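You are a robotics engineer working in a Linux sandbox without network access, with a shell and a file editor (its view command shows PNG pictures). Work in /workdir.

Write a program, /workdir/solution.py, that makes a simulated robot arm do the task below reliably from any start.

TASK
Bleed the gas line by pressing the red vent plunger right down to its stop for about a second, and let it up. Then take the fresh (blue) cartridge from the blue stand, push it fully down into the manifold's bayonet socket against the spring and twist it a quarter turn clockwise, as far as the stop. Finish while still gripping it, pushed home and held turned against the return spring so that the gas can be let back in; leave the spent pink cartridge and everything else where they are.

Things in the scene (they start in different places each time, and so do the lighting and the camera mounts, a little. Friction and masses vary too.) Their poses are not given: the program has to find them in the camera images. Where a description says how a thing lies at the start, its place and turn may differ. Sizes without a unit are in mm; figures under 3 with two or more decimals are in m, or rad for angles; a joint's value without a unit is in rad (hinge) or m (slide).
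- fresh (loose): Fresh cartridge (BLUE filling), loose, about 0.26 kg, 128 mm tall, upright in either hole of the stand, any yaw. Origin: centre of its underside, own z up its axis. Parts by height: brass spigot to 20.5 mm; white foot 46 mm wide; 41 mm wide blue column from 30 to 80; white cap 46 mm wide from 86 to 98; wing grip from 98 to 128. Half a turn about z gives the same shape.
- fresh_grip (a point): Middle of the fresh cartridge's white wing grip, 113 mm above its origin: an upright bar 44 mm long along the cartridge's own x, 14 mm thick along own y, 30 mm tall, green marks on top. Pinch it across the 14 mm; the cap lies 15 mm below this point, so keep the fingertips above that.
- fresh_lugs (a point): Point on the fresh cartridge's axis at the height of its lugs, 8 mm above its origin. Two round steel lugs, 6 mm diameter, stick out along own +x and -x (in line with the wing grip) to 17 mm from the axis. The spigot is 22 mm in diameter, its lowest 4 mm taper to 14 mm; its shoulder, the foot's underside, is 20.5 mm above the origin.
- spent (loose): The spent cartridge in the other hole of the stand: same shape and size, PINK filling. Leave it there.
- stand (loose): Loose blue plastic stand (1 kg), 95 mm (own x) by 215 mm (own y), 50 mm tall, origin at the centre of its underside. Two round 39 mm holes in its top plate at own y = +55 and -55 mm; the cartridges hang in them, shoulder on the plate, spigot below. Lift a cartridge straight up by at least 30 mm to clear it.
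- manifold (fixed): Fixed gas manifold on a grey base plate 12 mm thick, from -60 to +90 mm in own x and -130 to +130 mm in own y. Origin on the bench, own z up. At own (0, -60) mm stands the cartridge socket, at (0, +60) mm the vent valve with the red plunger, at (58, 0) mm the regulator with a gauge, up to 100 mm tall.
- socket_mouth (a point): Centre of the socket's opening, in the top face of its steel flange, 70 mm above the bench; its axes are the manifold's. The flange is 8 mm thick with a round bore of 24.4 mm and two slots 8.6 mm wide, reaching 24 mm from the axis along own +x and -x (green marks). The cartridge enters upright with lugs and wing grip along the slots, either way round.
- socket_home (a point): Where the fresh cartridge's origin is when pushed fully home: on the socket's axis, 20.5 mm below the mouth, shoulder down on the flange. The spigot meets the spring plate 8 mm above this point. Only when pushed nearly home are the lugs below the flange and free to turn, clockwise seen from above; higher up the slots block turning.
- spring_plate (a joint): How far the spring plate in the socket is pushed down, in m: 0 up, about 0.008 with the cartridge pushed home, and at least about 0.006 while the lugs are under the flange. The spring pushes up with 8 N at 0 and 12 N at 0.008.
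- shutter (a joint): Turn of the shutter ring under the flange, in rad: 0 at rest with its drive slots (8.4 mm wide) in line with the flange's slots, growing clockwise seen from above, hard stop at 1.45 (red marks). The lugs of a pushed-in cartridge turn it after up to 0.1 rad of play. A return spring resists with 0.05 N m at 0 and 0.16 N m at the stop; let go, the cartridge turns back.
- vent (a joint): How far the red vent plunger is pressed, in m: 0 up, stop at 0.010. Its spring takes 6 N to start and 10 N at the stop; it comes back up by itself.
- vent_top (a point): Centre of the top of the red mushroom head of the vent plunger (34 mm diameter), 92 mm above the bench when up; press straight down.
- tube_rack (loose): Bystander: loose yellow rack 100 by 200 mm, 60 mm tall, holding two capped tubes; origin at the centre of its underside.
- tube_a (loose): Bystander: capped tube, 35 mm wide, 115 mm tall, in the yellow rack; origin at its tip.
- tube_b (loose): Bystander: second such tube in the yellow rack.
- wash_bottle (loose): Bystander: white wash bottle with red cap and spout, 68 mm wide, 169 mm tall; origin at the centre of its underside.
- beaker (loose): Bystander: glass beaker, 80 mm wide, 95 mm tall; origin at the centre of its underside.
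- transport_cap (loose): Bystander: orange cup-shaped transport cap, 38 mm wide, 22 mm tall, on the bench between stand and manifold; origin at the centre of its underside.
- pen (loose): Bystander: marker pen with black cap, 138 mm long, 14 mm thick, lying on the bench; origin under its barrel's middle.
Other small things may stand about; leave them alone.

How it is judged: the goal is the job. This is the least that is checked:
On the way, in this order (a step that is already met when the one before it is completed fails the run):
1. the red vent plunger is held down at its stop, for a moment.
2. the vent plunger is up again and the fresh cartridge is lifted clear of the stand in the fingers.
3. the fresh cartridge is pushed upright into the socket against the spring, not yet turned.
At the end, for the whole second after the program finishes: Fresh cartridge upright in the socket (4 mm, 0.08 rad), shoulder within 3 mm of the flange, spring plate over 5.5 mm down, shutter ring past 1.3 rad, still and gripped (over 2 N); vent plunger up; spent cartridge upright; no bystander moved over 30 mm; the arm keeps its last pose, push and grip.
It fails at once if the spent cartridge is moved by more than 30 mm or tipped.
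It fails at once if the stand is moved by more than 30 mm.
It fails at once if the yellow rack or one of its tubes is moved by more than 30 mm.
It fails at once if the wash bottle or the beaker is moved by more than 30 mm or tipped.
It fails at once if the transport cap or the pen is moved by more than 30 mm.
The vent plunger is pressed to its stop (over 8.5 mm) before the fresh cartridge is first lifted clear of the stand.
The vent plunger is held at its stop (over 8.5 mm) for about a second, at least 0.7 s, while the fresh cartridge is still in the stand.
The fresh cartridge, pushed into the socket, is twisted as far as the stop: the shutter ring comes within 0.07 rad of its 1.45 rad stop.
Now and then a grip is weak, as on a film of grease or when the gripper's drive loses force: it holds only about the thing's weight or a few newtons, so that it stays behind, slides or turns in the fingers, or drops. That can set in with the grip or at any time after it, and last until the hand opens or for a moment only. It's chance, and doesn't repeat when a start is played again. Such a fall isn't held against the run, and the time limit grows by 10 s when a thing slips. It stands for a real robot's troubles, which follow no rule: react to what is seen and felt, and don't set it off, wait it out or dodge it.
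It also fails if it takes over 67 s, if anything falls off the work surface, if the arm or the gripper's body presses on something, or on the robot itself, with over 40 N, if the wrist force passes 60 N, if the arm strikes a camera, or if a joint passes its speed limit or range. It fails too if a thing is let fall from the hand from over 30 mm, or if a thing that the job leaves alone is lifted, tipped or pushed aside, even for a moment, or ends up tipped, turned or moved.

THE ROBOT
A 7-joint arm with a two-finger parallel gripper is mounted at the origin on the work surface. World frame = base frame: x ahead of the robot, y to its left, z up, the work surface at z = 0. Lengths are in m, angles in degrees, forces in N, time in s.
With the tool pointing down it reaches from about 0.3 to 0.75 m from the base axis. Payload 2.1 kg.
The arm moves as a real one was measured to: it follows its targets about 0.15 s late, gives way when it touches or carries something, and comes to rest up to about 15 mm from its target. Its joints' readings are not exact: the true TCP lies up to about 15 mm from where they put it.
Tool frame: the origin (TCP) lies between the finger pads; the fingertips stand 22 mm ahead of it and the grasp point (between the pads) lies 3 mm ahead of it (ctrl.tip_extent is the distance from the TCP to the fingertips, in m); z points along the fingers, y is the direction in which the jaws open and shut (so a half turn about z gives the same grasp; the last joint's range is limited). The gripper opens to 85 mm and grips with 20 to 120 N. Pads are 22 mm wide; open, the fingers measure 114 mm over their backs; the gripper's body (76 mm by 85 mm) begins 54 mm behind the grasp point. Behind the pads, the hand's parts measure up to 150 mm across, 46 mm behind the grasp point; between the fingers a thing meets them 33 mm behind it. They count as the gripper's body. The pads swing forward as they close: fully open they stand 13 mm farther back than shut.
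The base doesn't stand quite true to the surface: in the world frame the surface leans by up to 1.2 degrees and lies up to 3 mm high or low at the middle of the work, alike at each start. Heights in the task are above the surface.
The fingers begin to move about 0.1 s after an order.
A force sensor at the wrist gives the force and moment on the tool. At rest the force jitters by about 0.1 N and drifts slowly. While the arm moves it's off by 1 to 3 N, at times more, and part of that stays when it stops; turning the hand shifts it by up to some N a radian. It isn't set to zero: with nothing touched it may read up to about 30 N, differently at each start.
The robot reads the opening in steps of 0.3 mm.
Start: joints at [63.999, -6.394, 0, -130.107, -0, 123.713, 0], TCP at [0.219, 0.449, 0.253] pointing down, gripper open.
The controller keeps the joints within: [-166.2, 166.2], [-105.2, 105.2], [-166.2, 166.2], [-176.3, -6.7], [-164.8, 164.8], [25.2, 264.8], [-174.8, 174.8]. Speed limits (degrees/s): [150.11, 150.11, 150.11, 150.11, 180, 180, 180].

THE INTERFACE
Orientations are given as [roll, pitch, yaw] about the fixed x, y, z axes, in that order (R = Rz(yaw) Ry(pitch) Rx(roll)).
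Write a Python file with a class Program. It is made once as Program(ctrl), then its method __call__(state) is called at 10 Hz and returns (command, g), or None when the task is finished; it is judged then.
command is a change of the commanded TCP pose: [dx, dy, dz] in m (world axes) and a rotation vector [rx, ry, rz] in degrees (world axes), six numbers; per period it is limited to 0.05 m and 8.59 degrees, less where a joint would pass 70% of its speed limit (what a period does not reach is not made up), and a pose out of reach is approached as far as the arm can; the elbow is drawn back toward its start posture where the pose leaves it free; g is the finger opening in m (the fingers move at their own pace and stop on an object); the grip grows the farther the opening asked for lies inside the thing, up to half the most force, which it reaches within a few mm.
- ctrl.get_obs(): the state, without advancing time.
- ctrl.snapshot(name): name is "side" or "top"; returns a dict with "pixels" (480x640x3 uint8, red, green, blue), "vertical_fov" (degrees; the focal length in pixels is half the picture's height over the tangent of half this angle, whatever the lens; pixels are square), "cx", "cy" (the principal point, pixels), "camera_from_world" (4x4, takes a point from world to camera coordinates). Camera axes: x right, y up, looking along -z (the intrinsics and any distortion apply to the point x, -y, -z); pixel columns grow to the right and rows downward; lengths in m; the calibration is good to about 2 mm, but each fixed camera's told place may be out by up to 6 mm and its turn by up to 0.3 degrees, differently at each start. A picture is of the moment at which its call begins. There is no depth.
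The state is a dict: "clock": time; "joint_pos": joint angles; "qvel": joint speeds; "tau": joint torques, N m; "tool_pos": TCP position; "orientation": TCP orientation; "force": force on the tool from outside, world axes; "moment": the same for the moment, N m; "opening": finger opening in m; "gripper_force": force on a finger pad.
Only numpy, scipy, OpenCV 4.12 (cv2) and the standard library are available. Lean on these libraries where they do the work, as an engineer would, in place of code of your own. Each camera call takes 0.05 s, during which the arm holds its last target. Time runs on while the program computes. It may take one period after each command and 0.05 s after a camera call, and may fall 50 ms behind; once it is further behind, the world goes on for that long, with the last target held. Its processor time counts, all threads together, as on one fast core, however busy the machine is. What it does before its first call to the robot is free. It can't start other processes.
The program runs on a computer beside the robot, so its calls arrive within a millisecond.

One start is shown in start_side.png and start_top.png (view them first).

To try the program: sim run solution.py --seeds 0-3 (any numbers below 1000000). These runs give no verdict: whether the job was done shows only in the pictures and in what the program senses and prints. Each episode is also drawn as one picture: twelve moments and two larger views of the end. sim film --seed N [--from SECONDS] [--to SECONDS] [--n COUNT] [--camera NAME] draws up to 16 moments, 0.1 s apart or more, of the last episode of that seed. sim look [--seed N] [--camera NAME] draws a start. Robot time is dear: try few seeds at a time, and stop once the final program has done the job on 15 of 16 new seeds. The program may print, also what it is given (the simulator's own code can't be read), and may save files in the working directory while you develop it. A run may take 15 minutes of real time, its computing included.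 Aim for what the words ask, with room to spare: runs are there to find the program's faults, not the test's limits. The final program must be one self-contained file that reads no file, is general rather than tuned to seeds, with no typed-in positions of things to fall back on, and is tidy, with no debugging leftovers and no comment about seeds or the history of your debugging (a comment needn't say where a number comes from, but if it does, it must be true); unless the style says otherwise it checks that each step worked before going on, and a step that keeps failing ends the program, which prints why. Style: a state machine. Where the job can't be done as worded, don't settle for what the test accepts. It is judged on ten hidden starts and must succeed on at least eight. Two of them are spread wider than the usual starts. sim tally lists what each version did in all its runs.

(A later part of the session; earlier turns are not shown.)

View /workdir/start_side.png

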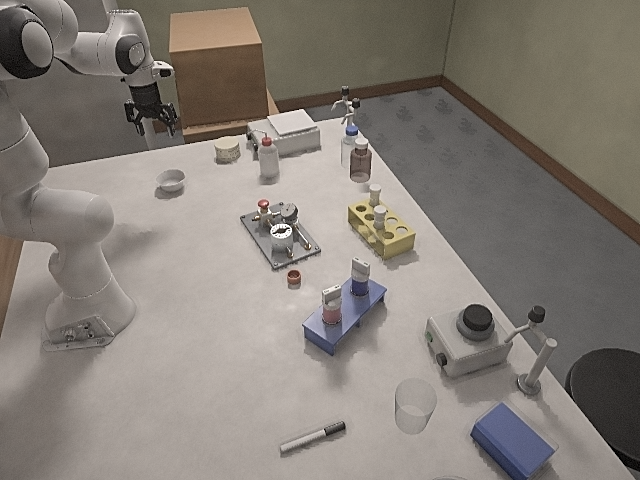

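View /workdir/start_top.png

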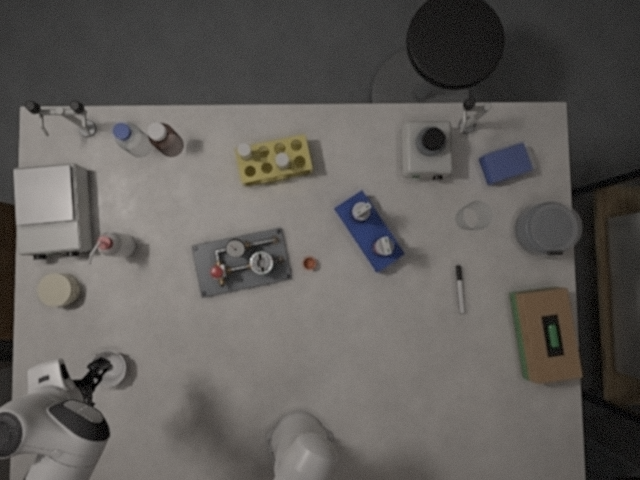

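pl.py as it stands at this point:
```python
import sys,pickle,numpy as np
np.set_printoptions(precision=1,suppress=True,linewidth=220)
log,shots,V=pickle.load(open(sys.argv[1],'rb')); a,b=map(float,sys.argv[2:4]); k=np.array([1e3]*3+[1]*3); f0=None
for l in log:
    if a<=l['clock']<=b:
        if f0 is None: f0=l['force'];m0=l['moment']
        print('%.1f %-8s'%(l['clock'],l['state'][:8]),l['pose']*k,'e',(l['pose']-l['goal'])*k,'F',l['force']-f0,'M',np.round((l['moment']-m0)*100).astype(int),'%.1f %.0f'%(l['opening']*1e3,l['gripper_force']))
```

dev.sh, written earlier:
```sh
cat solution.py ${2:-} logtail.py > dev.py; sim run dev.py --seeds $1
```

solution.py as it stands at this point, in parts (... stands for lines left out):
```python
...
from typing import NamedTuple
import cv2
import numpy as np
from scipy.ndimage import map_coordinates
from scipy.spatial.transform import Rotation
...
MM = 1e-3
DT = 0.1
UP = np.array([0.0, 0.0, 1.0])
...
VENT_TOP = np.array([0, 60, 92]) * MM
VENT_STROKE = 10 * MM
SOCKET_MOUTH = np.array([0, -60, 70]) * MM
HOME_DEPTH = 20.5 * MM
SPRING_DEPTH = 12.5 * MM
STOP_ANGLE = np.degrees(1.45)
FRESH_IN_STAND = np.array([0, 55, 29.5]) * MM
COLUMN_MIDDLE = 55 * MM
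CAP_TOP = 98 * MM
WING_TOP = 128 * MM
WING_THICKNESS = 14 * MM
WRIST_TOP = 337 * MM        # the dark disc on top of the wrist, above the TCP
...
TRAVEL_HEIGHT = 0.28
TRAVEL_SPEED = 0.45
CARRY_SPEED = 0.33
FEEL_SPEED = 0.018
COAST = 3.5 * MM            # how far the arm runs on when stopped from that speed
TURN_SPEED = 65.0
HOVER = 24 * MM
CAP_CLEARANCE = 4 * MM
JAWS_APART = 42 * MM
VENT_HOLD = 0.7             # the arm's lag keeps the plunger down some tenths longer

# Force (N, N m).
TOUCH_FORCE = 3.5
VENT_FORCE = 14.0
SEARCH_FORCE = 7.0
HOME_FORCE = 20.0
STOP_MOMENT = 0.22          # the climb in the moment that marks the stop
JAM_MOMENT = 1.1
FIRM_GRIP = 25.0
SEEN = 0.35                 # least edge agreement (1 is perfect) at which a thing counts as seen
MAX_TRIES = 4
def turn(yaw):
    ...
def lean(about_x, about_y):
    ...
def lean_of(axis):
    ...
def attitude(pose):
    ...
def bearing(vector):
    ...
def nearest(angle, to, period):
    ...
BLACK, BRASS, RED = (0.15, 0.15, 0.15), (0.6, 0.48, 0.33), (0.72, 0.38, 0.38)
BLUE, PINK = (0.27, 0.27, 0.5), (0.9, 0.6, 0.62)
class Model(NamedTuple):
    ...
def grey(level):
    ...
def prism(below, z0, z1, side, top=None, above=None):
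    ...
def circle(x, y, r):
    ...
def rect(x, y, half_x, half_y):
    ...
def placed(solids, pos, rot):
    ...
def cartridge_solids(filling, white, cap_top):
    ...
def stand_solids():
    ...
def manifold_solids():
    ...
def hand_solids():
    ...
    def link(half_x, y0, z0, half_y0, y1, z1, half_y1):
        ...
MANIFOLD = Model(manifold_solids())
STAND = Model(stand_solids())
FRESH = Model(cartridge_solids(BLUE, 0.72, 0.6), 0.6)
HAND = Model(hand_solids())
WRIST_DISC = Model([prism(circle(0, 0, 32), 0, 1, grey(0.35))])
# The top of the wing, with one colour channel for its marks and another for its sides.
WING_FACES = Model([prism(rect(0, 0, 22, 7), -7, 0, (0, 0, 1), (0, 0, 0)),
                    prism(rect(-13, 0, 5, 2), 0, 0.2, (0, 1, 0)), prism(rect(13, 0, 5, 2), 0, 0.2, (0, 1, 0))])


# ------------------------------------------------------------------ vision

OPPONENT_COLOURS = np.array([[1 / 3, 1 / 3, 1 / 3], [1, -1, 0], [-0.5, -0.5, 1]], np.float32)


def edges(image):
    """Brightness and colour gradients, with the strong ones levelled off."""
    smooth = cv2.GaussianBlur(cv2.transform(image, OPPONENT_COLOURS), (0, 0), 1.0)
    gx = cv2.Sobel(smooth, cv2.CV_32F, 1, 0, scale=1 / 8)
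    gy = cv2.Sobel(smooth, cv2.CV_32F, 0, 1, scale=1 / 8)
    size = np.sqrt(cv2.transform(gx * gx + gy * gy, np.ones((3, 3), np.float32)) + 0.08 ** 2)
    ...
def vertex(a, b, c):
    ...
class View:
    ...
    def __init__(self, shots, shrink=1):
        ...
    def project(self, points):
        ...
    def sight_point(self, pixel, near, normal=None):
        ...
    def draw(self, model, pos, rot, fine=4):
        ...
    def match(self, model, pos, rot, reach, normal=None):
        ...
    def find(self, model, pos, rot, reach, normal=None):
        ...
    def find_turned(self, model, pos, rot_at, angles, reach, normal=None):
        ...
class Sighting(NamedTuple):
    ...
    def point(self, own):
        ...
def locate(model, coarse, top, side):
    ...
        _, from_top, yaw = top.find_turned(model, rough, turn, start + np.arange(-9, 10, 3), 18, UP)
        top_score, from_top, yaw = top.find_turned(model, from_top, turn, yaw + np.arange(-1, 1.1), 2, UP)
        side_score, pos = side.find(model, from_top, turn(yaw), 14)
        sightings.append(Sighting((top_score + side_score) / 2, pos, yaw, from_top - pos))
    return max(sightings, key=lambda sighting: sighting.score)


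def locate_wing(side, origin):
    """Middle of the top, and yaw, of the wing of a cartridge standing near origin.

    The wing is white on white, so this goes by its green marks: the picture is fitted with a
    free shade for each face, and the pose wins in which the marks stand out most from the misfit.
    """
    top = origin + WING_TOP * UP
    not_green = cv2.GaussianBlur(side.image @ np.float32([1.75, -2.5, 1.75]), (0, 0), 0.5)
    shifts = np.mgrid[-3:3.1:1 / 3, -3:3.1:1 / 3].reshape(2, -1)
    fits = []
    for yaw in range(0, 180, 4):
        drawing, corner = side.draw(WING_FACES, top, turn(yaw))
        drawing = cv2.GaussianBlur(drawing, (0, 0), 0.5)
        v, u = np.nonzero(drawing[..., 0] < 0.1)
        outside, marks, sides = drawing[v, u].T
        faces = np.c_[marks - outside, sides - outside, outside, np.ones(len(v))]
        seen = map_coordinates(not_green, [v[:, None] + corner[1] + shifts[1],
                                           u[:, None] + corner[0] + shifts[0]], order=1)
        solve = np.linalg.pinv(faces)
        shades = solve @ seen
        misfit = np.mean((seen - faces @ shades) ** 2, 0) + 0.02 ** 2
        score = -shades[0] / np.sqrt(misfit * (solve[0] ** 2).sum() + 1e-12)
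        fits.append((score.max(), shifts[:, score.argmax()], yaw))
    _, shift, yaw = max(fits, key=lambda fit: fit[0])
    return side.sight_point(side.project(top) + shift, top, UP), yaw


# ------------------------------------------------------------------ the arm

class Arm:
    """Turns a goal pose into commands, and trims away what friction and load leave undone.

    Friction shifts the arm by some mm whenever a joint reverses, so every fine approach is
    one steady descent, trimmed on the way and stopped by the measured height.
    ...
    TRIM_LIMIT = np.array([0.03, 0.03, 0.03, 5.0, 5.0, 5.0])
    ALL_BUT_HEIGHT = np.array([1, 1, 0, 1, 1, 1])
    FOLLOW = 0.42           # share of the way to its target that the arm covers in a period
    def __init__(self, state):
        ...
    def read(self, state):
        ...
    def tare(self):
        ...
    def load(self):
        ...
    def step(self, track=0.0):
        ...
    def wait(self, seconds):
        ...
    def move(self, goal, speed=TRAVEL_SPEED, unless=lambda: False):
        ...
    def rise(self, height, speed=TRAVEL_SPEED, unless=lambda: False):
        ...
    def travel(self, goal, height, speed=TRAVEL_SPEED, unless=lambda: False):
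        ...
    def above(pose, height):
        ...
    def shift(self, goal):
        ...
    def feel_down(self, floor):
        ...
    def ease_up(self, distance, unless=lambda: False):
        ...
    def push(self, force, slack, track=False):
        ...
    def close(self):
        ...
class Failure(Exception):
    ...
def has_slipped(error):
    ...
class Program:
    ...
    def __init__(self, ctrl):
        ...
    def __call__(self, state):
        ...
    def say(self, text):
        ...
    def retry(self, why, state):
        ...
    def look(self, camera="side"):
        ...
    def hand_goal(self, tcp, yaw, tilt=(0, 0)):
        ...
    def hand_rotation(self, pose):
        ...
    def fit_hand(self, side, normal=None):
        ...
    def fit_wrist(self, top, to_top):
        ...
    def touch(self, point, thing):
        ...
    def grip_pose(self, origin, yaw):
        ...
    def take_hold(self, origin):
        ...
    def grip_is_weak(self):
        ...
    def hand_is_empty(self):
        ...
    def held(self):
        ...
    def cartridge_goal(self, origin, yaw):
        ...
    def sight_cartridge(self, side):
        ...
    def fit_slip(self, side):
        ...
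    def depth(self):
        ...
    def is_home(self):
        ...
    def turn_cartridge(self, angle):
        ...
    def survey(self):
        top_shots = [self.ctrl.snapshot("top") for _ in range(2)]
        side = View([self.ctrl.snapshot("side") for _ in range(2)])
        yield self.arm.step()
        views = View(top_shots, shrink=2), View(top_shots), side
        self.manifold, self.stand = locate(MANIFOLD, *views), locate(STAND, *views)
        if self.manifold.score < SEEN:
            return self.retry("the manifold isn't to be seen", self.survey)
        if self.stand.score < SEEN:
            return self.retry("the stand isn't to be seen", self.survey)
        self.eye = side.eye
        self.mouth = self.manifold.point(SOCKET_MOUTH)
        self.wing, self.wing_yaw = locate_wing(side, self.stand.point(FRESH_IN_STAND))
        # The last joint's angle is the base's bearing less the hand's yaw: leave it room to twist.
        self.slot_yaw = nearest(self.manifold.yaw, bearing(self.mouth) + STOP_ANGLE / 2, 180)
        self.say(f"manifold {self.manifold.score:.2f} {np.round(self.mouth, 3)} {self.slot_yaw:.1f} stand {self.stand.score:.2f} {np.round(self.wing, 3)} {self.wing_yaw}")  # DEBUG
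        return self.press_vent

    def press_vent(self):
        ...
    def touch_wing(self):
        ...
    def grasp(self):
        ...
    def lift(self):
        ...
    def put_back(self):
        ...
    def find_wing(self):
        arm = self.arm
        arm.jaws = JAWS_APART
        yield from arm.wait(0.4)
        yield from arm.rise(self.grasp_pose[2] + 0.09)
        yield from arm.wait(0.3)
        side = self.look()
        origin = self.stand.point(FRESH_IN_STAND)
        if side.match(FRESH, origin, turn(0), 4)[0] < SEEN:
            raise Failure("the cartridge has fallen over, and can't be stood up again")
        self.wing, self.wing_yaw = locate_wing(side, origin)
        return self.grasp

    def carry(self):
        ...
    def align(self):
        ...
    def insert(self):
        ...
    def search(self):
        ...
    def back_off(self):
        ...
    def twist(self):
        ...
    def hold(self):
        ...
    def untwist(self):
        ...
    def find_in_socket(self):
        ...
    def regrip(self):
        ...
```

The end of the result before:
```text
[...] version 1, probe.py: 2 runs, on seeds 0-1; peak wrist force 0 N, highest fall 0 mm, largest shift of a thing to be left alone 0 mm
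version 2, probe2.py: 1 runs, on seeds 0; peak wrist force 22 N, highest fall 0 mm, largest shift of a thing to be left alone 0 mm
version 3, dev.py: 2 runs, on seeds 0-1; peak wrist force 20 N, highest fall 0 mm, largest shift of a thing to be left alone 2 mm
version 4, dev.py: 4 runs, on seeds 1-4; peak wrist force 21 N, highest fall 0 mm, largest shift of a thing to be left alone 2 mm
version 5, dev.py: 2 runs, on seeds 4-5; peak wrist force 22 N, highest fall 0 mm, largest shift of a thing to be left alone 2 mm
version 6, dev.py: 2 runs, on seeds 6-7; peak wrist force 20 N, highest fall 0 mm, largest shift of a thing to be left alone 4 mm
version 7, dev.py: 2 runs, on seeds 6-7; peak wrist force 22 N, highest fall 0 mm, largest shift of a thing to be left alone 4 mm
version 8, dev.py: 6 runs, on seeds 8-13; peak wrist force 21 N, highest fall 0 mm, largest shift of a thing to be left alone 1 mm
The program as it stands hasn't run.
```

```bash
cd /workdir && python3 - <<'E'
s=open('solution.py').read()
s=s.replace("""        self.wing, self.wing_yaw = locate_wing(side, self.stand.point(FRESH_IN_STAND))
""","""        origin = self.stand.point(FRESH_IN_STAND)
        self.wing, self.wing_yaw = locate_wing(side, origin)
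        self.fresh_score = side.match(FRESH, origin, turn(0), 4)[0]
""")
s=s.replace("""        if side.match(FRESH, origin, turn(0), 4)[0] < SEEN:
""","""        if side.match(FRESH, origin, turn(0), 4)[0] < 0.5 * self.fresh_score:
""")
open('solution.py','w').write(s)
E
sh dev.sh 20 | grep -vE ' s  [a-z_]+$'; sh dev.sh 54 | grep -vE ' s  [a-z_]+$'; sim tally | tail -2
```

```text
seed 20: ran (40.37 s, 0.82 s of it while the program computed)
  peaks (forces smoothed over 0.04 s; joint_speed as a share of its limit): {'wrist_N': 20.74, 'joint_speed': 0.34}
  printed:
      0.3 s  manifold 0.77 [ 0.607 -0.39   0.072] 1.0 stand 0.74 [0.395 0.276 0.158] 160
      7.4 s  touch miss [2.1 5.3] hand 0.70 [ 2.8  5.4 -5.1] wrist 0.77 [ 0.8 -0.3]
      9.5 s  vent pressed 10.8 mm with 18 N
     16.8 s  touch miss [-1.2 -0.9] hand 0.69 [-5.9  3.  -7.3] wrist 0.92 [0.8 1.1]
     22.3 s  hang [   0.9    0.  -123.1] grip 60 err [ 0.6  0.   0.6 -0.  -0.1  0.1]
     24.1 s  cartridge 1.07 [-0.7  0.2  0.2] grip 59 12.9
     30.0 s  cartridge 0.72 [3.1 1.6 2.2] grip 59 12.9
     31.4 s  cartridge 0.68 [-0.5  0.1 -0.1] grip 59 12.9
     32.6 s  entry at [-1.   1.2  1.7]
     34.9 s  home? 0.70 [0.1 0.4 0.2] depth 19.2 load [-2.24, 0.85, 18.1, 0.45, 0.91, 0.0]
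     39.0 s  home? 0.74 [ 0.6 -0.7 -0.2] depth 19.4 load [-2.03, -0.77, 21.11, 0.67, 0.67, 0.58]
     39.0 s  done: turned 91 degrees, held with 21 N and 0.58 N m
    data/run_5410089.pkl
seed 20 drawn, picture: /workdir/pics/film_22_20.png
1 run
seed 54: ran (30.44 s, 0.69 s of it while the program computed)
  peaks (forces smoothed over 0.04 s; joint_speed as a share of its limit): {'wrist_N': 17.27, 'joint_speed': 0.36}
  printed:
      0.3 s  manifold 0.75 [ 0.419 -0.238  0.073] 3.5 stand 0.66 [0.545 0.27  0.159] 164
      6.6 s  touch miss [0.6 4.5] hand 0.79 [-0.6  6.6 -3.1] wrist 0.77 [ 0.5 -0.4]
      8.3 s  vent pressed 9.9 mm with 14 N
     14.9 s  touch miss [-0.   2.8] hand 0.78 [-4.1 10.1 -4.7] wrist 0.95 [1.5 0.8]
     18.9 s  a finger met something on its way down the wing
     22.2 s  a finger met something on its way down the wing
     25.5 s  a finger met something on its way down the wing
     29.1 s  giving up: a finger met something on its way down the wing
    data/run_1265312.pkl
seed 54 drawn, picture: /workdir/pics/film_23_54.png
1 run
version 9, dev.py: 2 runs, on seeds 20,54; peak wrist force 21 N, highest fall 0 mm, largest shift of a thing to be left alone 0 mm
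The program as it stands hasn't run.
```

```bash
cd /workdir && cat tv.py; python3 pl.py data/run_1265312.pkl 14.5 19.5; python3 - <<'E'
import pickle,numpy as np,cv2
from solution import *
log,shots,V=pickle.load(open('data/run_1265312.pkl','rb'))
ims=[]
for s in shots:
    if s['state'] in('survey','find_wing'):
        v=View([s]); p=v.project(V['wing']).astype(int)
        c=s['pixels'][p[1]-20:p[1]+30,p[0]-25:p[0]+25]
        ims.append(cv2.resize(c,None,fx=6,fy=6,interpolation=cv2.INTER_CUBIC))
        if s['cam']=='side': print(s['state'],locate_wing(v,V['wing']-WING_TOP*UP))
ims+= [ims[0]*0]*(8-len(ims))
cv2.imwrite('pics/w54.png',np.vstack([np.hstack(ims[:4]),np.hstack(ims[4:8])])[...,::-1])
E
```

View /workdir/pics/w54.png

```text
from solution import *
import pickle
def overlay(view,model,pos,rot,k=6,pad=6):
    d,c=view.draw(model,pos,rot); h,w=d.shape[:2]; c=c-pad; h+=2*pad; w+=2*pad
    im=cv2.warpAffine(view.image,np.float32([[1,0,-c[0]],[0,1,-c[1]]]),(w,h))
    big=np.clip(cv2.resize(im,None,fx=k,fy=k,interpolation=cv2.INTER_CUBIC)*190,0,255).astype(np.uint8)
    o=big.copy()
    for a,b,_,_ in placed(model.solids,pos,rot):
        p=((view.project(np.vstack([a,b]))-c+.5)*k-.5)
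        for q in (p,p[len(a):]):
            cv2.polylines(o,[cv2.convexHull(np.round(q*16).astype(np.int32))],True,(0,255,0),1,cv2.LINE_AA,4)
    return cv2.addWeighted(o,.55,big,.45,0)
def tile(ims,n):
    H=max(i.shape[0] for i in ims);W=max(i.shape[1] for i in ims)
    ims=[np.pad(i,((0,H-i.shape[0]),(0,W-i.shape[1]),(0,0))) for i in ims]
    while len(ims)%n: ims.append(ims[0]*0)
    return np.vstack([np.hstack(ims[i:i+n]) for i in range(0,len(ims),n)])[...,::-1]
14.6 touch_wi [548.9 261.8 191.3  -0.8   0.2  79.1] e [ 0.5 -1.   5.6 -0.3 -0.2  0.2] F [0. 0. 0.] M [0 0 0] 0.0 0
14.7 touch_wi [549.1 261.6 189.5  -0.9   0.2  79.1] e [ 0.7 -1.3  5.6 -0.4 -0.2  0.2] F [-0.   0.2  0.2] M [-1  0  0] 0.0 0
14.8 touch_wi [549.1 261.7 187.7  -0.8   0.2  79.1] e [ 0.6 -1.1  5.6 -0.3 -0.2  0.2] F [-0.2  0.3 -0.8] M [ 0 -1 -1] 0.0 0
14.9 touch_wi [549.1 262.2 186.1  -0.7   0.2  79. ] e [ 0.7 -0.6  2.2 -0.2 -0.2  0.1] F [-1.5 -1.4  8. ] M [-45  48   1] -0.0 5
15.1 touch_wi [549.2 262.2 186.1  -0.7   0.2  78.9] e [ 0.7 -0.6  0.4 -0.2 -0.2 -0. ] F [-1.5 -0.9  4.5] M [-26  29   1] -0.0 2
15.2 touch_wi [549.3 262.5 186.6  -0.6   0.2  78.8] e [ 0.8 -0.3 -0.9 -0.1 -0.2 -0.1] F [-0.2  0.2 -0.7] M [-2  0 -1] 0.0 0
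15.3 touch_wi [549.9 263.6 188.1  -0.5   0.1  78.8] e [ 1.5  0.8 -1.2  0.  -0.3 -0.2] F [-0.4  0.3 -0.2] M [1 0 0] 0.0 0
15.4 grasp    [550.2 264.2 190.2  -0.4   0.   78.7] e [ 1.7  1.4 -8.1  0.1 -0.3 -0.8] F [-0.7  0.6 -0.3] M [2 0 0] 0.0 0
15.5 grasp    [549.9 263.9 192.3  -0.5   0.1  78.7] e [ 1.5  1.2 -6.1  0.1 -0.3 -2.6] F [-0.2  0.1 -0.6] M [-2  4  1] 0.0 0
15.6 grasp    [550.4 263.9 194.1  -0.4  -0.1  78.7] e [ 1.9  1.3 -4.4  0.1 -0.4 -5.4] F [-0.1  0.2 -0.2] M [-1  0 -1] 13.2 0
15.7 grasp    [550.4 264.4 195.   -0.4  -0.2  78.9] e [ 1.9  1.9 -3.5  0.2 -0.5 -8.9] F [-0.2  0.2 -0.2] M [ 0  1 -1] 28.1 0
15.8 grasp    [550.2 264.8 195.   -0.4  -0.2  80.4] e [  1.7   2.5  -3.5   0.2  -0.4 -11.8] F [ 0.2  0.5 -0.2] M [ 1  1 -1] 41.7 0
15.9 grasp    [550.2 264.8 195.   -0.4  -0.2  83.1] e [  1.6   2.7  -3.7   0.3  -0.3 -14.2] F [-0.2  0.8 -0.4] M [ 0  0 -3] 42.0 0
16.0 grasp    [550.2 264.8 195.   -0.4  -0.2  86.8] e [  1.6   2.9  -3.8   0.4  -0.3 -16.1] F [-0.3  1.  -0.5] M [ 0  0 -6] 42.0 0
16.1 grasp    [550.2 264.8 195.   -0.4  -0.2  91.2] e [  1.5   3.2  -3.9   0.4  -0.2 -17.7] F [ 0.5 -0.7 -0.8] M [-1 -1 -7] 42.0 0
16.2 grasp    [550.2 264.8 195.   -0.4  -0.2  96.2] e [  1.5   3.4  -4.    0.5  -0.1 -18.9] F [ 0.7 -0.7 -0.6] M [ -2  -3 -10] 42.0 0
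16.3 grasp    [550.2 264.8 195.   -0.4  -0.2 101.7] e [  1.4   3.7  -4.2   0.6  -0.  -19.8] F [ 0.6  0.1 -0.5] M [ -3  -6 -11] 42.0 0
16.4 grasp    [550.2 264.8 195.   -0.4  -0.2 107.6] e [  1.3   4.   -4.3   0.6   0.1 -20.2] F [ 0.6  0.2 -0.6] M [ -2  -8 -15] 42.0 0
16.5 grasp    [550.1 265.1 195.1  -0.4  -0.2 113.7] e [  1.2   4.5  -4.4   0.8   0.2 -20.4] F [ 0.3  0.2 -0.7] M [ -3  -8 -18] 42.0 0
16.6 grasp    [549.9 265.4 195.2  -0.3  -0.2 119.9] e [  1.    5.   -4.4   0.9   0.3 -20.1] F [ 1.2  1.1 -0.7] M [ -3 -11 -20] 42.0 0
16.7 grasp    [549.9 265.5 195.3  -0.2  -0.1 126.1] e [  0.9   5.3  -4.4   1.    0.4 -19.5] F [ 0.4  0.9 -0.4] M [ -2 -13 -23] 42.0 0
16.8 grasp    [550.1 265.3 195.4  -0.3  -0.2 132.2] e [  1.    5.3  -4.4   1.    0.4 -18.5] F [ 0.8  1.1 -0.3] M [  0 -13 -25] 42.0 0
16.9 grasp    [550.2 265.1 195.5  -0.4  -0.2 138.1] e [  1.1   5.3  -4.4   1.    0.4 -17.1] F [ 0.6  1.4 -0.8] M [ -2 -16 -27] 42.0 0
17.0 grasp    [550.3 265.  195.6  -0.4  -0.3 143.6] e [  1.2   5.4  -4.4   1.    0.4 -15.3] F [ 0.2  1.3 -0.9] M [  1 -16 -27] 42.0 0
17.1 grasp    [550.4 264.9 195.7  -0.5  -0.3 148.5] e [  1.3   5.3  -4.3   0.9   0.4 -13.1] F [ 1.1  1.  -0.8] M [  1 -18 -30] 42.0 0
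17.2 grasp    [550.5 264.7 195.8  -0.6  -0.4 152.8] e [  1.4   5.3  -4.3   0.8   0.4 -10.6] F [ 0.4  1.1 -0.6] M [  3 -17 -31] 42.0 0
17.3 grasp    [550.6 264.6 195.8  -0.7  -0.4 156.3] e [ 1.5  5.1 -4.3  0.8  0.3 -7.7] F [ 0.7  1.3 -0.9] M [  3 -18 -32] 42.0 0
17.4 grasp    [550.7 264.5 195.9  -0.7  -0.5 158.9] e [ 1.6  5.  -4.2  0.7  0.3 -5.1] F [ 0.3  1.7 -0.8] M [  4 -20 -32] 42.0 0
17.5 grasp    [550.7 264.4 195.9  -0.7  -0.5 160.5] e [ 1.6  5.  -4.2  0.7  0.3 -3.5] F [ 0.7  0.8 -0.3] M [  5 -19 -32] 42.0 0
17.6 grasp    [550.7 264.4 195.9  -0.7  -0.5 161.2] e [ 1.6  5.  -4.2  0.7  0.3 -2.8] F [ 0.8  1.2 -0.6] M [  5 -19 -32] 42.0 0
17.7 grasp    [550.7 264.4 195.9  -0.7  -0.5 161.5] e [ 1.6  5.  -2.4  0.7  0.3 -2.5] F [ 0.9  1.  -0.3] M [  4 -21 -32] 42.0 0
17.8 grasp    [550.7 264.4 195.9  -0.7  -0.5 161.6] e [ 1.6  5.  -0.6  0.7  0.3 -2.4] F [ 0.7  1.1 -0.5] M [  5 -20 -33] 42.0 0
17.9 grasp    [550.9 263.9 195.8  -0.8  -0.5 162.2] e [ 1.7  4.5  1.1  0.6  0.2 -1.8] F [ 0.7  1.5 -0.4] M [  6 -20 -32] 42.0 0
18.0 grasp    [550.4 262.3 194.6  -1.1  -0.5 162.8] e [ 1.3  2.8  1.7  0.4  0.3 -1.2] F [ 1.   1.  -0.3] M [  6 -20 -32] 42.0 0
18.1 grasp    [549.4 260.4 192.7  -1.3  -0.3 163.2] e [ 0.3  0.9  1.7  0.2  0.4 -0.8] F [0.9 0.9 0.1] M [  6 -23 -31] 42.0 0
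18.2 grasp    [548.3 259.1 191.   -1.5  -0.1 163.4] e [-0.9 -0.4  1.7  0.   0.6 -0.6] F [ 1.2  1.4 -0.6] M [  6 -21 -32] 42.0 0
18.3 grasp    [547.2 258.8 189.8  -1.6  -0.  163.5] e [-2.  -0.7  2.3 -0.1  0.7 -0.5] F [ 1.   0.9 -0.1] M [  6 -22 -33] 42.0 0
18.4 grasp    [546.8 259.2 188.7  -1.6  -0.1 163.6] e [-2.3 -0.2  3.1 -0.1  0.6 -0.4] F [ 0.8  1.4 -0.3] M [  7 -21 -32] 42.0 0
18.5 grasp    [546.9 259.5 187.5  -1.6  -0.3 163.6] e [-2.2  0.1  3.7 -0.1  0.4 -0.4] F [ 0.9  1.4 -0.2] M [  9 -21 -31] 42.0 0
18.6 grasp    [547.2 259.1 186.2  -1.5  -0.5 163.7] e [-2.  -0.3  4.1 -0.1  0.2 -0.3] F [ 0.9  1.2 -0.2] M [  8 -21 -33] 42.0 0
18.7 grasp    [547.3 258.4 184.9  -1.5  -0.6 163.8] e [-1.8 -1.1  4.6 -0.1  0.1 -0.2] F [ 0.8  0.8 -0. ] M [  6 -20 -33] 42.0 0
18.8 grasp    [547.7 258.4 184.6  -1.5  -0.8 163.8] e [-1.5 -1.   6.1 -0.1 -0.  -0.2] F [-0.2  0.9  2.7] M [  4   7 -31] 42.0 2
18.9 find_win [547.7 258.5 184.6  -1.6  -0.8 163.9] e [-1.5 -0.9  6.1 -0.1 -0.  -0.1] F [0.  0.7 3.6] M [ -1   6 -32] 42.0 2
19.0 find_win [547.8 258.5 184.5  -1.6  -0.8 163.9] e [-1.4 -1.   6.1 -0.1 -0.1 -0.1] F [-0.6  0.4  4.9] M [  2  12 -31] 42.0 3
19.1 find_win [547.8 258.5 184.5  -1.6  -0.9 164. ] e [-1.3 -0.9  6.  -0.2 -0.1 -0. ] F [-0.7  0.4  5.4] M [  4  16 -31] 42.0 3
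19.2 find_win [547.9 258.5 184.5  -1.7  -0.9 164. ] e [-1.2 -0.9  6.1 -0.2 -0.1 -0. ] F [-0.8  0.5  6. ] M [  4  19 -30] 42.0 3
19.3 find_win [548.  258.6 184.5  -1.7  -0.9 164. ] e [-1.1 -0.9  2.1 -0.2 -0.2 -0. ] F [-0.9  0.6  5.9] M [  6  22 -31] 42.0 3
19.4 find_win [548.2 258.6 184.6  -1.7  -1.  164. ] e [-1.  -0.8 -8.1 -0.3 -0.2  0. ] F [-1.   0.7  6.4] M [  8  23 -30] 42.0 3
19.5 find_win [548.3 258.6 184.7  -1.7  -1.  164. ] e [ -0.9  -0.8 -21.9  -0.3  -0.3   0. ] F [-0.7  0.9  4. ] M [  6  15 -31] 42.0 2
survey (array([0.55901405, 0.28595166, 0.15934037]), 52)
survey (array([0.55901405, 0.28595166, 0.15934037]), 52)
find_wing (array([0.55996729, 0.285674  , 0.15934037]), 148)
find_wing (array([0.55806081, 0.28622932, 0.15934037]), 172)
find_wing (array([0.55628023, 0.28300073, 0.15934037]), 120)
```

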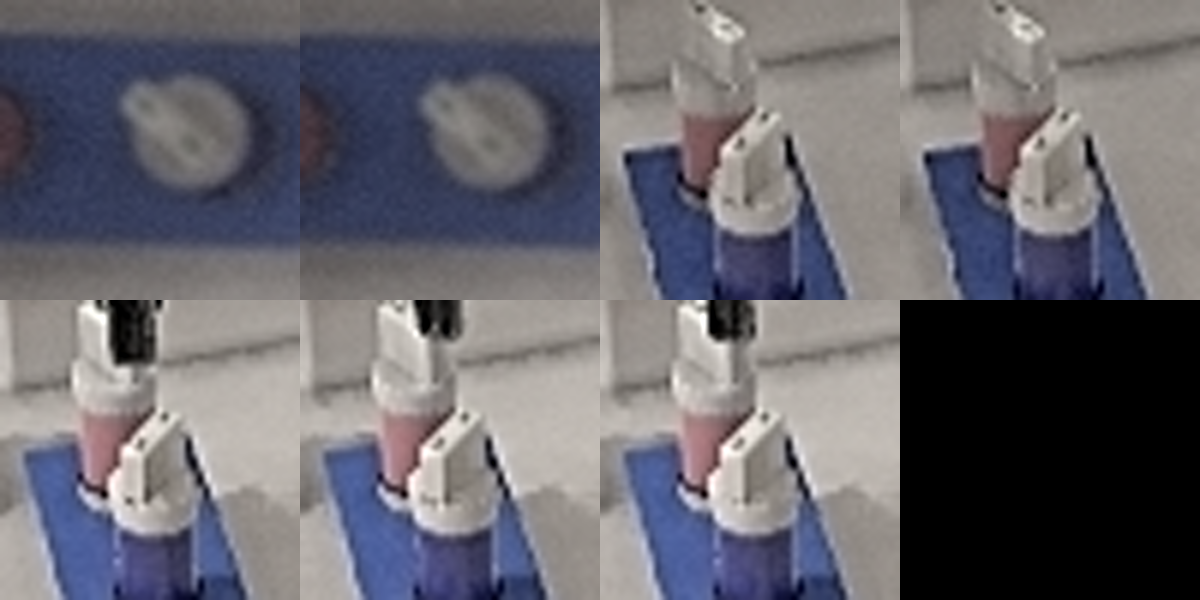

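```bash
cd /workdir && cat tl.py; python3 - <<'E'
from tv import *
log,shots,V=pickle.load(open('data/run_1265312.pkl','rb'))
st=Sighting(*V['stand']); origin=st.point(FRESH_IN_STAND)
side=View([s for s in shots if s['state']=='survey' and s['cam']=='side'])
print(st, side.match(FRESH,origin,turn(0),4), origin)
top = origin + WING_TOP * UP
not_green = cv2.GaussianBlur(side.image @ np.float32([1.75, -2.5, 1.75]), (0, 0), 0.5)
shifts = np.mgrid[-5:5.1:1 / 3, -5:5.1:1 / 3].reshape(2, -1)
for yaw in range(0, 180, 6):
    drawing, corner = side.draw(WING_FACES, top, turn(yaw))
    drawing = cv2.GaussianBlur(drawing, (0, 0), 0.5)
    v, u = np.nonzero(drawing[..., 0] < 0.1)
    outside, marks, sides = drawing[v, u].T
    faces = np.c_[marks - outside, sides - outside, outside, np.ones(len(v))]
    seen = map_coordinates(not_green, [v[:, None] + corner[1] + shifts[1], u[:, None] + corner[0] + shifts[0]], order=1)
    solve = np.linalg.pinv(faces); shades = solve @ seen
    misfit = np.mean((seen - faces @ shades) ** 2, 0) + 0.02 ** 2
    score = -shades[0] / np.sqrt(misfit * (solve[0] ** 2).sum() + 1e-12)
    i=score.argmax(); print(yaw,score.max().round(1),shifts[:,i].round(1),shades[:,i].round(2),np.sqrt(misfit[i]).round(3),len(v))
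p=side.project(top).astype(int)
c=not_green[p[1]-15:p[1]+15,p[0]-15:p[0]+15]
g=cv2.resize(np.clip(c*170,0,255).astype(np.uint8),None,fx=14,fy=14,interpolation=cv2.INTER_NEAREST)
cv2.imwrite('pics/w54.png',tile([np.dstack([g]*3),overlay(side,WING_FACES,top,turn(52),14),overlay(side,STAND,st.pos,turn(st.yaw),5)],3))
E
```

View /workdir/pics/w54.png

```text
from tv import *
d=pickle.load(open('data/start_01.pkl','rb'))
def shot(n,s):
    c=dict(d[n][0]); c['pixels']=cv2.imread(f'looks/{s}_{n}.png')[...,::-1]; return [c]
class Wide(View):
    def find(self,m,p,r,reach,n=None): return super().find(m,p,r,45 if reach==14 else reach,n)
R=[];ims=[]
for s in range(148):
    v=View(shot('top',s),2),View(shot('top',s)),Wide(shot('side',s))
    a,b=locate(MANIFOLD,*v),locate(STAND,*v); h=b.point(FRESH_IN_STAND); w,y=locate_wing(v[2],h)
    R.append([s,a.score,b.score,np.linalg.norm((a.to_top-b.to_top)),np.linalg.norm(a.point(SOCKET_MOUTH)[:2]),np.linalg.norm(a.point(VENT_TOP)[:2]),np.linalg.norm(h[:2]),v[2].match(FRESH,h,turn(0),4)[0]])
    if s>=48: ims.append(overlay(v[2],Model([prism(rect(0,0,22,7),-.1,0,BLACK),prism(circle(0,0,1),-90,-89,BLACK)]),w,turn(y),4,1))
R=np.array(R); np.set_printoptions(precision=2,suppress=True)
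print(R.min(0),R.max(0),sep='\n')
for j in (1,2,7): print(j,R[np.argsort(R[:,j])[:5]][:,[0,j]].tolist())
for j in (3,4,5,6): print(j,R[np.argsort(-R[:,j])[:4]][:,[0,j]].round(3).tolist())
cv2.imwrite('pics/o2.png',tile(ims,17))
Sighting(score=0.6624647676944733, pos=array([0.55825338, 0.33796532, 0.00184037]), yaw=177.94405361073157, to_top=array([ 0.00294486, -0.00196951, -0.00184037])) (0.5620496869087219, array([0.55517022, 0.28422695, 0.0326477 ])) [0.55628023 0.28300073 0.03134037]
0 4.0 [-3.3  3.3] [-0.35 -0.22  0.61  0.98] 0.109 51
6 4.3 [-2.7  3.7] [-0.38 -0.18  0.54  0.96] 0.103 50
12 4.2 [-2.7  4. ] [-0.37 -0.16  0.97  0.94] 0.106 49
18 4.0 [-2.7  4. ] [-0.37 -0.19  0.82  0.95] 0.108 49
24 3.7 [-3.3  4. ] [-0.38 -0.2   0.57  0.97] 0.119 48
30 3.4 [-3.7  4. ] [-0.33 -0.2   0.33  0.98] 0.122 48
36 3.9 [-3.7  3.7] [-0.37 -0.23  0.84  1.01] 0.115 46
42 4.2 [-4.  4.] [-0.48 -0.3   0.7   1.04] 0.14 44
48 4.2 [0. 0.] [-0.4  -0.31  0.25  1.12] 0.118 46
54 4.1 [0. 0.] [-0.37 -0.23 -0.33  1.08] 0.112 41
60 4.9 [-5.   2.3] [-0.57 -0.06 -1.52  1.  ] 0.145 40
66 4.2 [-5.   2.7] [-0.53  0.05 -1.55  1.01] 0.151 38
72 3.7 [-0.7 -0.3] [-0.37 -0.09 -2.96  1.04] 0.11 36
78 3.2 [-3.7  3. ] [-0.37  0.03 -3.29  1.12] 0.122 35
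84 3.6 [ 2.7 -0.7] [-0.23 -0.21 -0.25  0.96] 0.074 35
90 3.3 [-3.3  3. ] [-0.33 -0.09 -2.22  1.04] 0.127 39
96 3.8 [-2.7  2.7] [-0.39 -0.19 -2.03  1.01] 0.128 40
102 4.2 [-2.7  2.7] [-0.43 -0.24 -0.67  1.01] 0.126 40
108 4.4 [-3.  3.] [-0.46 -0.27 -1.42  1.03] 0.138 45
114 4.7 [-2.7  3. ] [-0.47 -0.26 -0.89  1.02] 0.126 44
120 4.5 [-3.3  3. ] [-0.46 -0.24 -0.54  1.02] 0.124 47
126 4.4 [-2.7  3. ] [-0.45 -0.22 -0.67  1.  ] 0.125 48
132 4.0 [-3.3  3. ] [-0.41 -0.24 -0.09  1.  ] 0.125 48
138 4.2 [-3.3  3. ] [-0.42 -0.21  0.23  0.99] 0.122 49
144 4.5 [-3.   3.3] [-0.49 -0.24  0.52  1.  ] 0.128 51
150 4.1 [ 1.3 -0.3] [-0.44 -0.22  0.09  0.97] 0.148 51
156 3.9 [-2.7  3.7] [-0.33 -0.18  1.07  0.94] 0.109 50
162 4.5 [-2.7  3.3] [-0.46 -0.21  0.31  0.98] 0.11 53
168 4.2 [ 1.3 -1. ] [-0.5  -0.22 -0.97  1.04] 0.133 50
174 4.1 [-2.7  3.7] [-0.33 -0.21  0.48  0.96] 0.109 52
```

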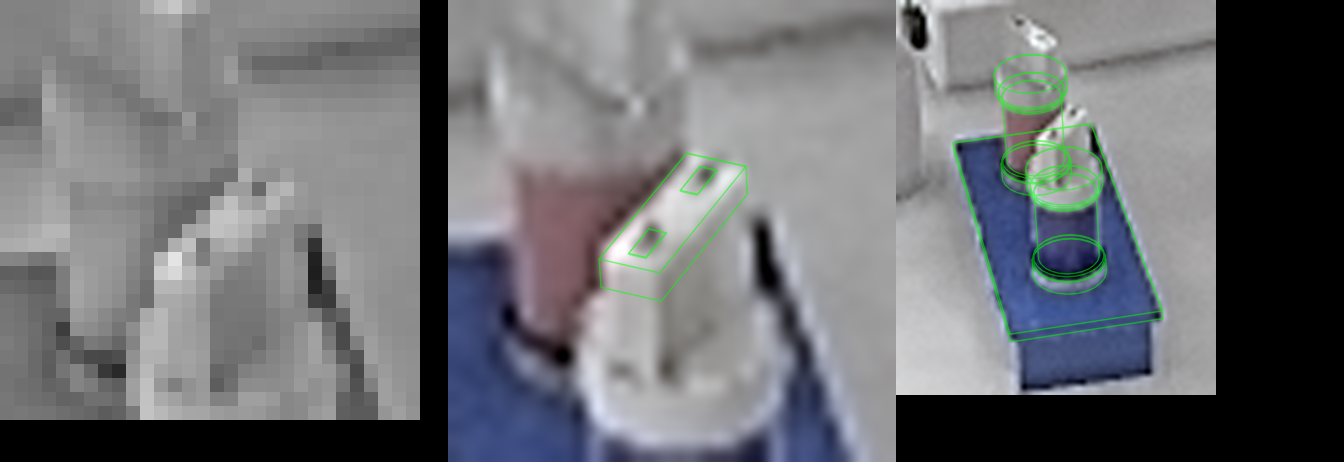

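```bash
cd /workdir && cat > tw.py <<'E'
from tv import *
import os
d=pickle.load(open('data/start_01.pkl','rb'))
def shot(n,s):
    c=dict(d[n][0]); c['pixels']=cv2.imread(f'looks/{s}_{n}.png')[...,::-1]; return [c]
class Wide(View):
    def find(self,m,p,r,reach,n=None): return super().find(m,p,r,45 if reach==14 else reach,n)
if not os.path.exists('data/orig.pkl'):
    O=[]
    for s in range(148):
        v=View(shot('top',s),2),View(shot('top',s)),Wide(shot('side',s))
        b=locate(STAND,*v); h=b.point(FRESH_IN_STAND); O.append((h,b.to_top,*locate_wing(v[2],h)))
    pickle.dump(O,open('data/orig.pkl','wb'))
O=pickle.load(open('data/orig.pkl','rb'))
shifts = np.mgrid[-3:3.1:1 / 3, -3:3.1:1 / 3].reshape(2, -1)
def vol(view,top,mixes):
    ch=[cv2.GaussianBlur(view.image @ np.float32(m), (0, 0), 0.5) for m in mixes]; out=[]
    for yaw in range(0,180,4):
        drawing, corner = view.draw(WING_FACES, top, turn(yaw))
        drawing = cv2.GaussianBlur(drawing, (0, 0), 0.5)
        v, u = np.nonzero(drawing[..., 0] < 0.1)
        outside, marks, sides = drawing[v, u].T
        faces = np.c_[marks - outside, sides - outside, outside, np.ones(len(v))]
        solve = np.linalg.pinv(faces); o=[]
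        for c in ch:
            seen = map_coordinates(c, [v[:, None] + corner[1] + shifts[1], u[:, None] + corner[0] + shifts[0]], order=1)
            shades = solve @ seen
            misfit = np.mean((seen - faces @ shades) ** 2, 0) + 0.02 ** 2
            o.append(-shades[0] / np.sqrt(misfit * (solve[0] ** 2).sum() + 1e-12))
        out.append(o)
    return np.array(out)
M=[[1.75,-2.5,1.75],[1,-1,1],[.5,0,.5],[.3,.59,.11]]
V=[]
for s in range(148):
    h,tt,w,y=O[s]
    V.append((vol(View(shot('side',s)),h+WING_TOP*UP,M),vol(View(shot('top',s)),h+tt+WING_TOP*UP,M)))
pickle.dump(V,open('data/vol.pkl','wb'))
E
python3 tw.py; cat > tw2.py <<'E'
import pickle,numpy as np
O=pickle.load(open('data/orig.pkl','rb'));V=pickle.load(open('data/vol.pkl','rb'))
shifts = np.mgrid[-3:3.1:1 / 3, -3:3.1:1 / 3].reshape(2, -1); r2=(shifts**2).sum(0)
ref=np.array([o[3] for o in O]); ref[54]=52; Y=np.arange(0,180,4)
def ev(name,f):
    err=[];mar=[]
    for s,(a,b) in enumerate(V):
        sc=f(a,b); e=(Y-ref[s]+90)%180-90
        err.append(e[sc.argmax()]); mar.append(sc[abs(e)<=12].max()-sc[abs(e)>=24].max())
    err=np.array(err);mar=np.array(mar)
    print('%-22s'%name,'bad',[(int(i),int(err[i])) for i in np.nonzero(abs(err)>14)[0]][:9],(abs(err)>14).sum(),'margins',np.sort(mar)[:6].round(1),np.median(mar).round(1))
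for k in range(4):
  for p in (0,.15):
    ev(f'side{k} p{p}',lambda a,b:(a[:,k]-p*r2).max(1))
    ev(f'top{k} p{p}',lambda a,b:(b[:,k]-p*r2).max(1))
    ev(f'both{k} p{p}',lambda a,b:(a[:,k]-p*r2).max(1)+(b[:,k]-p*r2).max(1))
sh=np.array([shifts[:,a[np.argmin(abs(Y-ref[s])),1].argmax()] for s,(a,b) in enumerate(V)]); print(sh.mean(0),sh.std(0),abs(sh).max(0))
sh=np.array([shifts[:,b[np.argmin(abs(Y-ref[s])),1].argmax()] for s,(a,b) in enumerate(V)]); print(sh.mean(0),sh.std(0),abs(sh).max(0))
E
python3 tw2.py
```

```text
side0 p0               bad [(54, 24)] 1 margins [-0.2  0.3  0.8  0.8  0.9  1.1] 8.4
top0 p0                bad [(62, -24), (136, 44)] 2 margins [-3.1 -0.   0.3  0.4  0.4  0.6] 3.1
both0 p0               bad [] 0 margins [1.1 1.3 2.8 3.2 3.3 4. ] 12.4
side0 p0.15            bad [(54, -84), (64, 72)] 2 margins [-0.2 -0.1  0.7  1.   1.2  1.2] 9.1
top0 p0.15             bad [(62, -24)] 1 margins [-2.3  0.1  0.8  1.3  1.3  1.4] 3.7
both0 p0.15            bad [] 0 margins [2.4 2.6 3.4 3.5 3.7 4.5] 13.1
side1 p0               bad [(54, 24)] 1 margins [-0.1  0.3  0.3  0.8  0.9  1.1] 8.2
top1 p0                bad [(62, -24)] 1 margins [-3.2  0.3  0.4  0.7  0.8  0.8] 3.2
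both1 p0               bad [] 0 margins [1.  1.2 2.5 3.4 3.8 4. ] 12.2
side1 p0.15            bad [(64, 72)] 1 margins [-0.3  0.3  0.5  0.7  1.   1.1] 8.9
top1 p0.15             bad [(62, -24)] 1 margins [-2.   0.9  1.1  1.1  1.2  1.3] 3.7
both1 p0.15            bad [] 0 margins [2.  2.4 2.9 4.  4.1 4.2] 13.2
side2 p0               bad [(3, -80)] 1 margins [-0.3  0.1  0.3  0.7  0.9  0.9] 7.9
top2 p0                bad [(62, -24)] 1 margins [-2.7  0.   0.3  0.4  0.6  0.6] 3.1
both2 p0               bad [] 0 margins [0.8 1.1 2.  2.7 2.8 3.1] 11.8
side2 p0.15            bad [(3, -80), (64, 72)] 2 margins [-0.3 -0.1  0.6  0.7  0.9  1.1] 8.6
top2 p0.15             bad [(62, -24)] 1 margins [-1.4  0.5  0.7  0.7  0.9  0.9] 3.6
both2 p0.15            bad [] 0 margins [1.6 2.1 2.4 2.9 3.1 3.8] 12.7
side3 p0               bad [(3, -80)] 1 margins [-0.9  0.2  0.2  0.7  0.8  0.8] 7.7
top3 p0                bad [(18, 52), (62, -24), (73, -80)] 3 margins [-2.1 -0.4 -0.3  0.   0.2  0.3] 2.6
both3 p0               bad [] 0 margins [0.7 1.  1.3 1.5 1.8 2.5] 11.3
side3 p0.15            bad [(3, -80), (64, 72)] 2 margins [-0.7 -0.3  0.6  0.8  0.8  1. ] 8.3
top3 p0.15             bad [(18, 52), (62, 24)] 2 margins [-0.8 -0.2  0.3  0.4  0.6  0.7] 3.2
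both3 p0.15            bad [] 0 margins [1.6 1.8 1.9 2.  2.3 3.4] 12.2
[ 0.26576577 -0.01801802] [0.89958237 0.73192307] [2.66666667 2.33333333]
[-0.0472973  -0.03378378] [0.68336095 0.58476641] [2.66666667 1.33333333]
```

```bash
cd /workdir && python3 - <<'E'
s=open('solution.py').read()
a=s.index('def locate_wing(');b=s.index('# ------------------------------------------------------------------ the arm')
s=s[:a]+'''def match_wing(view, origin):
    """For each of WING_YAWS, score and middle of the top of the wing of a cartridge near origin.

    The wing is white on white, so this goes by its green marks: the picture is fitted with a
    free shade for each face, and the score is how far the marks stand out from the misfit.
    """
    top = origin + WING_TOP * UP
    not_green = cv2.GaussianBlur(view.image @ np.float32([1.75, -2.5, 1.75]), (0, 0), 0.5)
    shifts = np.mgrid[-3:3.1:1 / 3, -3:3.1:1 / 3].reshape(2, -1)
    scores, places = [], []
    for yaw in WING_YAWS:
        drawing, corner = view.draw(WING_FACES, top, turn(yaw))
        drawing = cv2.GaussianBlur(drawing, (0, 0), 0.5)
        v, u = np.nonzero(drawing[..., 0] < 0.1)
        outside, marks, sides = drawing[v, u].T
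        faces = np.c_[marks - outside, sides - outside, outside, np.ones(len(v))]
        seen = map_coordinates(not_green, [v[:, None] + corner[1] + shifts[1],
                                           u[:, None] + corner[0] + shifts[0]], order=1)
        solve = np.linalg.pinv(faces)
        shades = solve @ seen
        misfit = np.mean((seen - faces @ shades) ** 2, 0) + 0.02 ** 2
        score = -shades[0] / np.sqrt(misfit * (solve[0] ** 2).sum() + 1e-12) - 0.15 * (shifts ** 2).sum(0)
        scores.append(score.max())
        places.append(view.sight_point(view.project(top) + shifts[:, score.argmax()], top, UP))
    return np.array(scores), places


def locate_wing(side, origin, other_scores=0.0):
    """Middle of the top, and yaw, of the wing; another camera's scores may be weighed in."""
    scores, places = match_wing(side, origin)
    best = np.argmax(scores + other_scores)
    return places[best], WING_YAWS[best]


'''+s[b:]
s=s.replace('''[1, -1, 0], [-0.5, -0.5, 1]], np.float32)
''','''[1, -1, 0], [-0.5, -0.5, 1]], np.float32)
WING_YAWS = np.arange(0.0, 180.0, 4.0)
''')
s=s.replace("JAWS_APART = 42 * MM\n","JAWS_APART = 58 * MM         # room for the wing whichever way it is turned\n")
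s=s.replace('''        views = View(top_shots, shrink=2), View(top_shots), side
''','''        top = View(top_shots)
        views = View(top_shots, shrink=2), top, side
''')
s=s.replace('''        self.wing, self.wing_yaw = locate_wing(side, origin)
        self.fresh_score''','''        top_scores, _ = match_wing(top, origin + self.stand.to_top)
        self.wing, self.wing_yaw = locate_wing(side, origin, top_scores)
        self.fresh_score''')
open('solution.py','w').write(s)
E
cat > inj3.py <<'E'

_P0=Program
class Program(_P0):
    fake=True
    def survey(self):
        r=yield from super().survey()
        self.wing_yaw+=40; self.say('INJECT wing yaw +40, weak in lift, weak in twist'); self.fakes={'lift','twist'}
        return r
    def put_back(self):
        self.fakes.discard('lift'); return (yield from super().put_back())
    def grip_is_weak(self):
        n=self.state.__name__
        if n=='twist' and n in self.fakes and self.slot_yaw-self.arm.pose[5]>60: self.fakes=set(); return True
        if n=='lift' and n in self.fakes and self.arm.pose[2]>self.grasp_pose[2]+.012: return True
        return super().grip_is_weak()
E
sh dev.sh 54 | grep -vE ' s  [a-z_]+$'; sh dev.sh 109 inj3.py; sim tally | tail -3
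```

```text
seed 54: ran (36.67 s, 0.82 s of it while the program computed)
  peaks (forces smoothed over 0.04 s; joint_speed as a share of its limit): {'wrist_N': 21.75, 'joint_speed': 0.36}
  printed:
      0.3 s  manifold 0.75 [ 0.419 -0.238  0.073] 3.5 stand 0.66 [0.556 0.283 0.159] 48.0
      6.7 s  touch miss [0.5 4.8] hand 0.79 [-0.7  6.9 -3.1] wrist 0.78 [ 0.5 -0.3]
      8.5 s  vent pressed 9.9 mm with 14 N
     15.2 s  touch miss [-0.5  2.2] hand 0.80 [-4.5  8.9 -4.8] wrist 0.97 [1.2 0.8]
     19.6 s  hang [  -0.8   -0.  -123.5] grip 60 err [ 0.4  0.4  0.9  0.1 -0.1 -0. ]
     21.4 s  cartridge 0.89 [1.1 0.9 1.6] grip 60 12.9
     26.0 s  cartridge 0.88 [4.8 1.8 2. ] grip 60 12.9
     27.6 s  cartridge 0.84 [-0.2 -0.  -0. ] grip 59 12.9
     28.6 s  entry at [0.1 0.  2.4]
     30.9 s  home? 0.81 [0.8 0.4 0.4] depth 19.2 load [-2.16, 1.84, 18.71, 0.67, 0.9, -0.02]
     35.3 s  home? 0.82 [ 0.  -0.8 -0.6] depth 19.1 load [-0.24, 3.68, 19.91, 0.88, 0.37, 0.42]
     35.3 s  done: turned 92 degrees, held with 20 N and 0.42 N m
    data/run_1265312.pkl
seed 54 drawn, picture: /workdir/pics/film_24_54.png
1 run
seed 109: ran (59.83 s, 0.73 s of it while the program computed)
  peaks (forces smoothed over 0.04 s; joint_speed as a share of its limit): {'wrist_N': 21.61, 'joint_speed': 0.39}
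  printed:
      0.3 s  manifold 0.78 [ 0.393 -0.262  0.079] -6.7 stand 0.66 [0.618 0.328 0.166] 152.0
      0.3 s  INJECT wing yaw +40, weak in lift, weak in twist
      0.3 s  press_vent
      7.0 s  touch miss [-0.   2.2] hand 0.69 [-2.1  7.4  2.1] wrist 0.87 [0.2 0.1]
      8.8 s  vent pressed 9.8 mm with 16 N
      9.7 s  touch_wing
     15.8 s  touch miss [-0.9 -1.2] hand 0.68 [-8.4  6.1  2. ] wrist 0.88 [1.3 1. ]
     16.2 s  grasp
     21.0 s  hang [  -0.3   -0.  -123.2] grip 9 err [ 0.1  1.1  0.6  0.3  0.1 -0.1]
     21.0 s  the jaws didn't get a firm hold of the wing
     21.0 s  find_wing
     22.5 s  grasp
     26.4 s  hang [  -0.7   -0.  -123.4] grip 60 err [ 0.4  0.3  0.8  0.  -0.1 -0. ]
     26.4 s  lift
     27.5 s  the cartridge slipped as it was lifted
     27.5 s  put_back
     28.8 s  find_wing
     30.3 s  grasp
     34.1 s  hang [  -0.9    0.  -123.4] grip 60 err [ 0.7  0.1  0.8  0.  -0.1 -0. ]
     34.1 s  lift
     35.9 s  cartridge 1.11 [-0.8  0.7  0.7] grip 59 12.9
     35.9 s  carry
     40.9 s  align
     40.9 s  cartridge 0.79 [3.8 2.2 1.9] grip 59 12.9
     42.5 s  cartridge 0.80 [-0.5 -0.2 -0.2] grip 59 12.9
     43.5 s  entry at [0.1 0.  2.8]
     43.5 s  insert
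     45.8 s  home? 0.67 [0.3 0.5 0.4] depth 19.3 load [-2.29, 1.92, 18.62, 0.62, 0.98, -0.01]
     45.8 s  twist
     47.7 s  the grip went weak during the twist
     47.7 s  untwist
     49.5 s  regrip
     52.6 s  hang [   4.1   -0.  -124.7] grip 60 err [-2.7  1.2  0.2  0.5  0.5 -0.1]
     52.6 s  insert
     54.1 s  home? 0.70 [2.1 0.1 0.2] depth 20.6 load [-4.14, 3.31, 20.0, 1.12, 1.44, 0.02]
     54.1 s  twist
     57.7 s  hold
     58.5 s  home? 0.68 [ 1.2 -1.8 -1.1] depth 20.5 load [-2.47, 1.31, 20.03, 0.58, 1.17, 0.6]
     58.5 s  done: turned 91 degrees, held with 20 N and 0.60 N m
    data/run_2623705.pkl
seed 109 drawn, picture: /workdir/pics/film_25_109.png
1 run
version 10, dev.py: 1 runs, on seeds 54; peak wrist force 22 N, highest fall 0 mm, largest shift of a thing to be left alone 0 mm
version 11, dev.py: 1 runs, on seeds 109; peak wrist force 22 N, highest fall 0 mm, largest shift of a thing to be left alone 0 mm
The program as it stands hasn't run.
```

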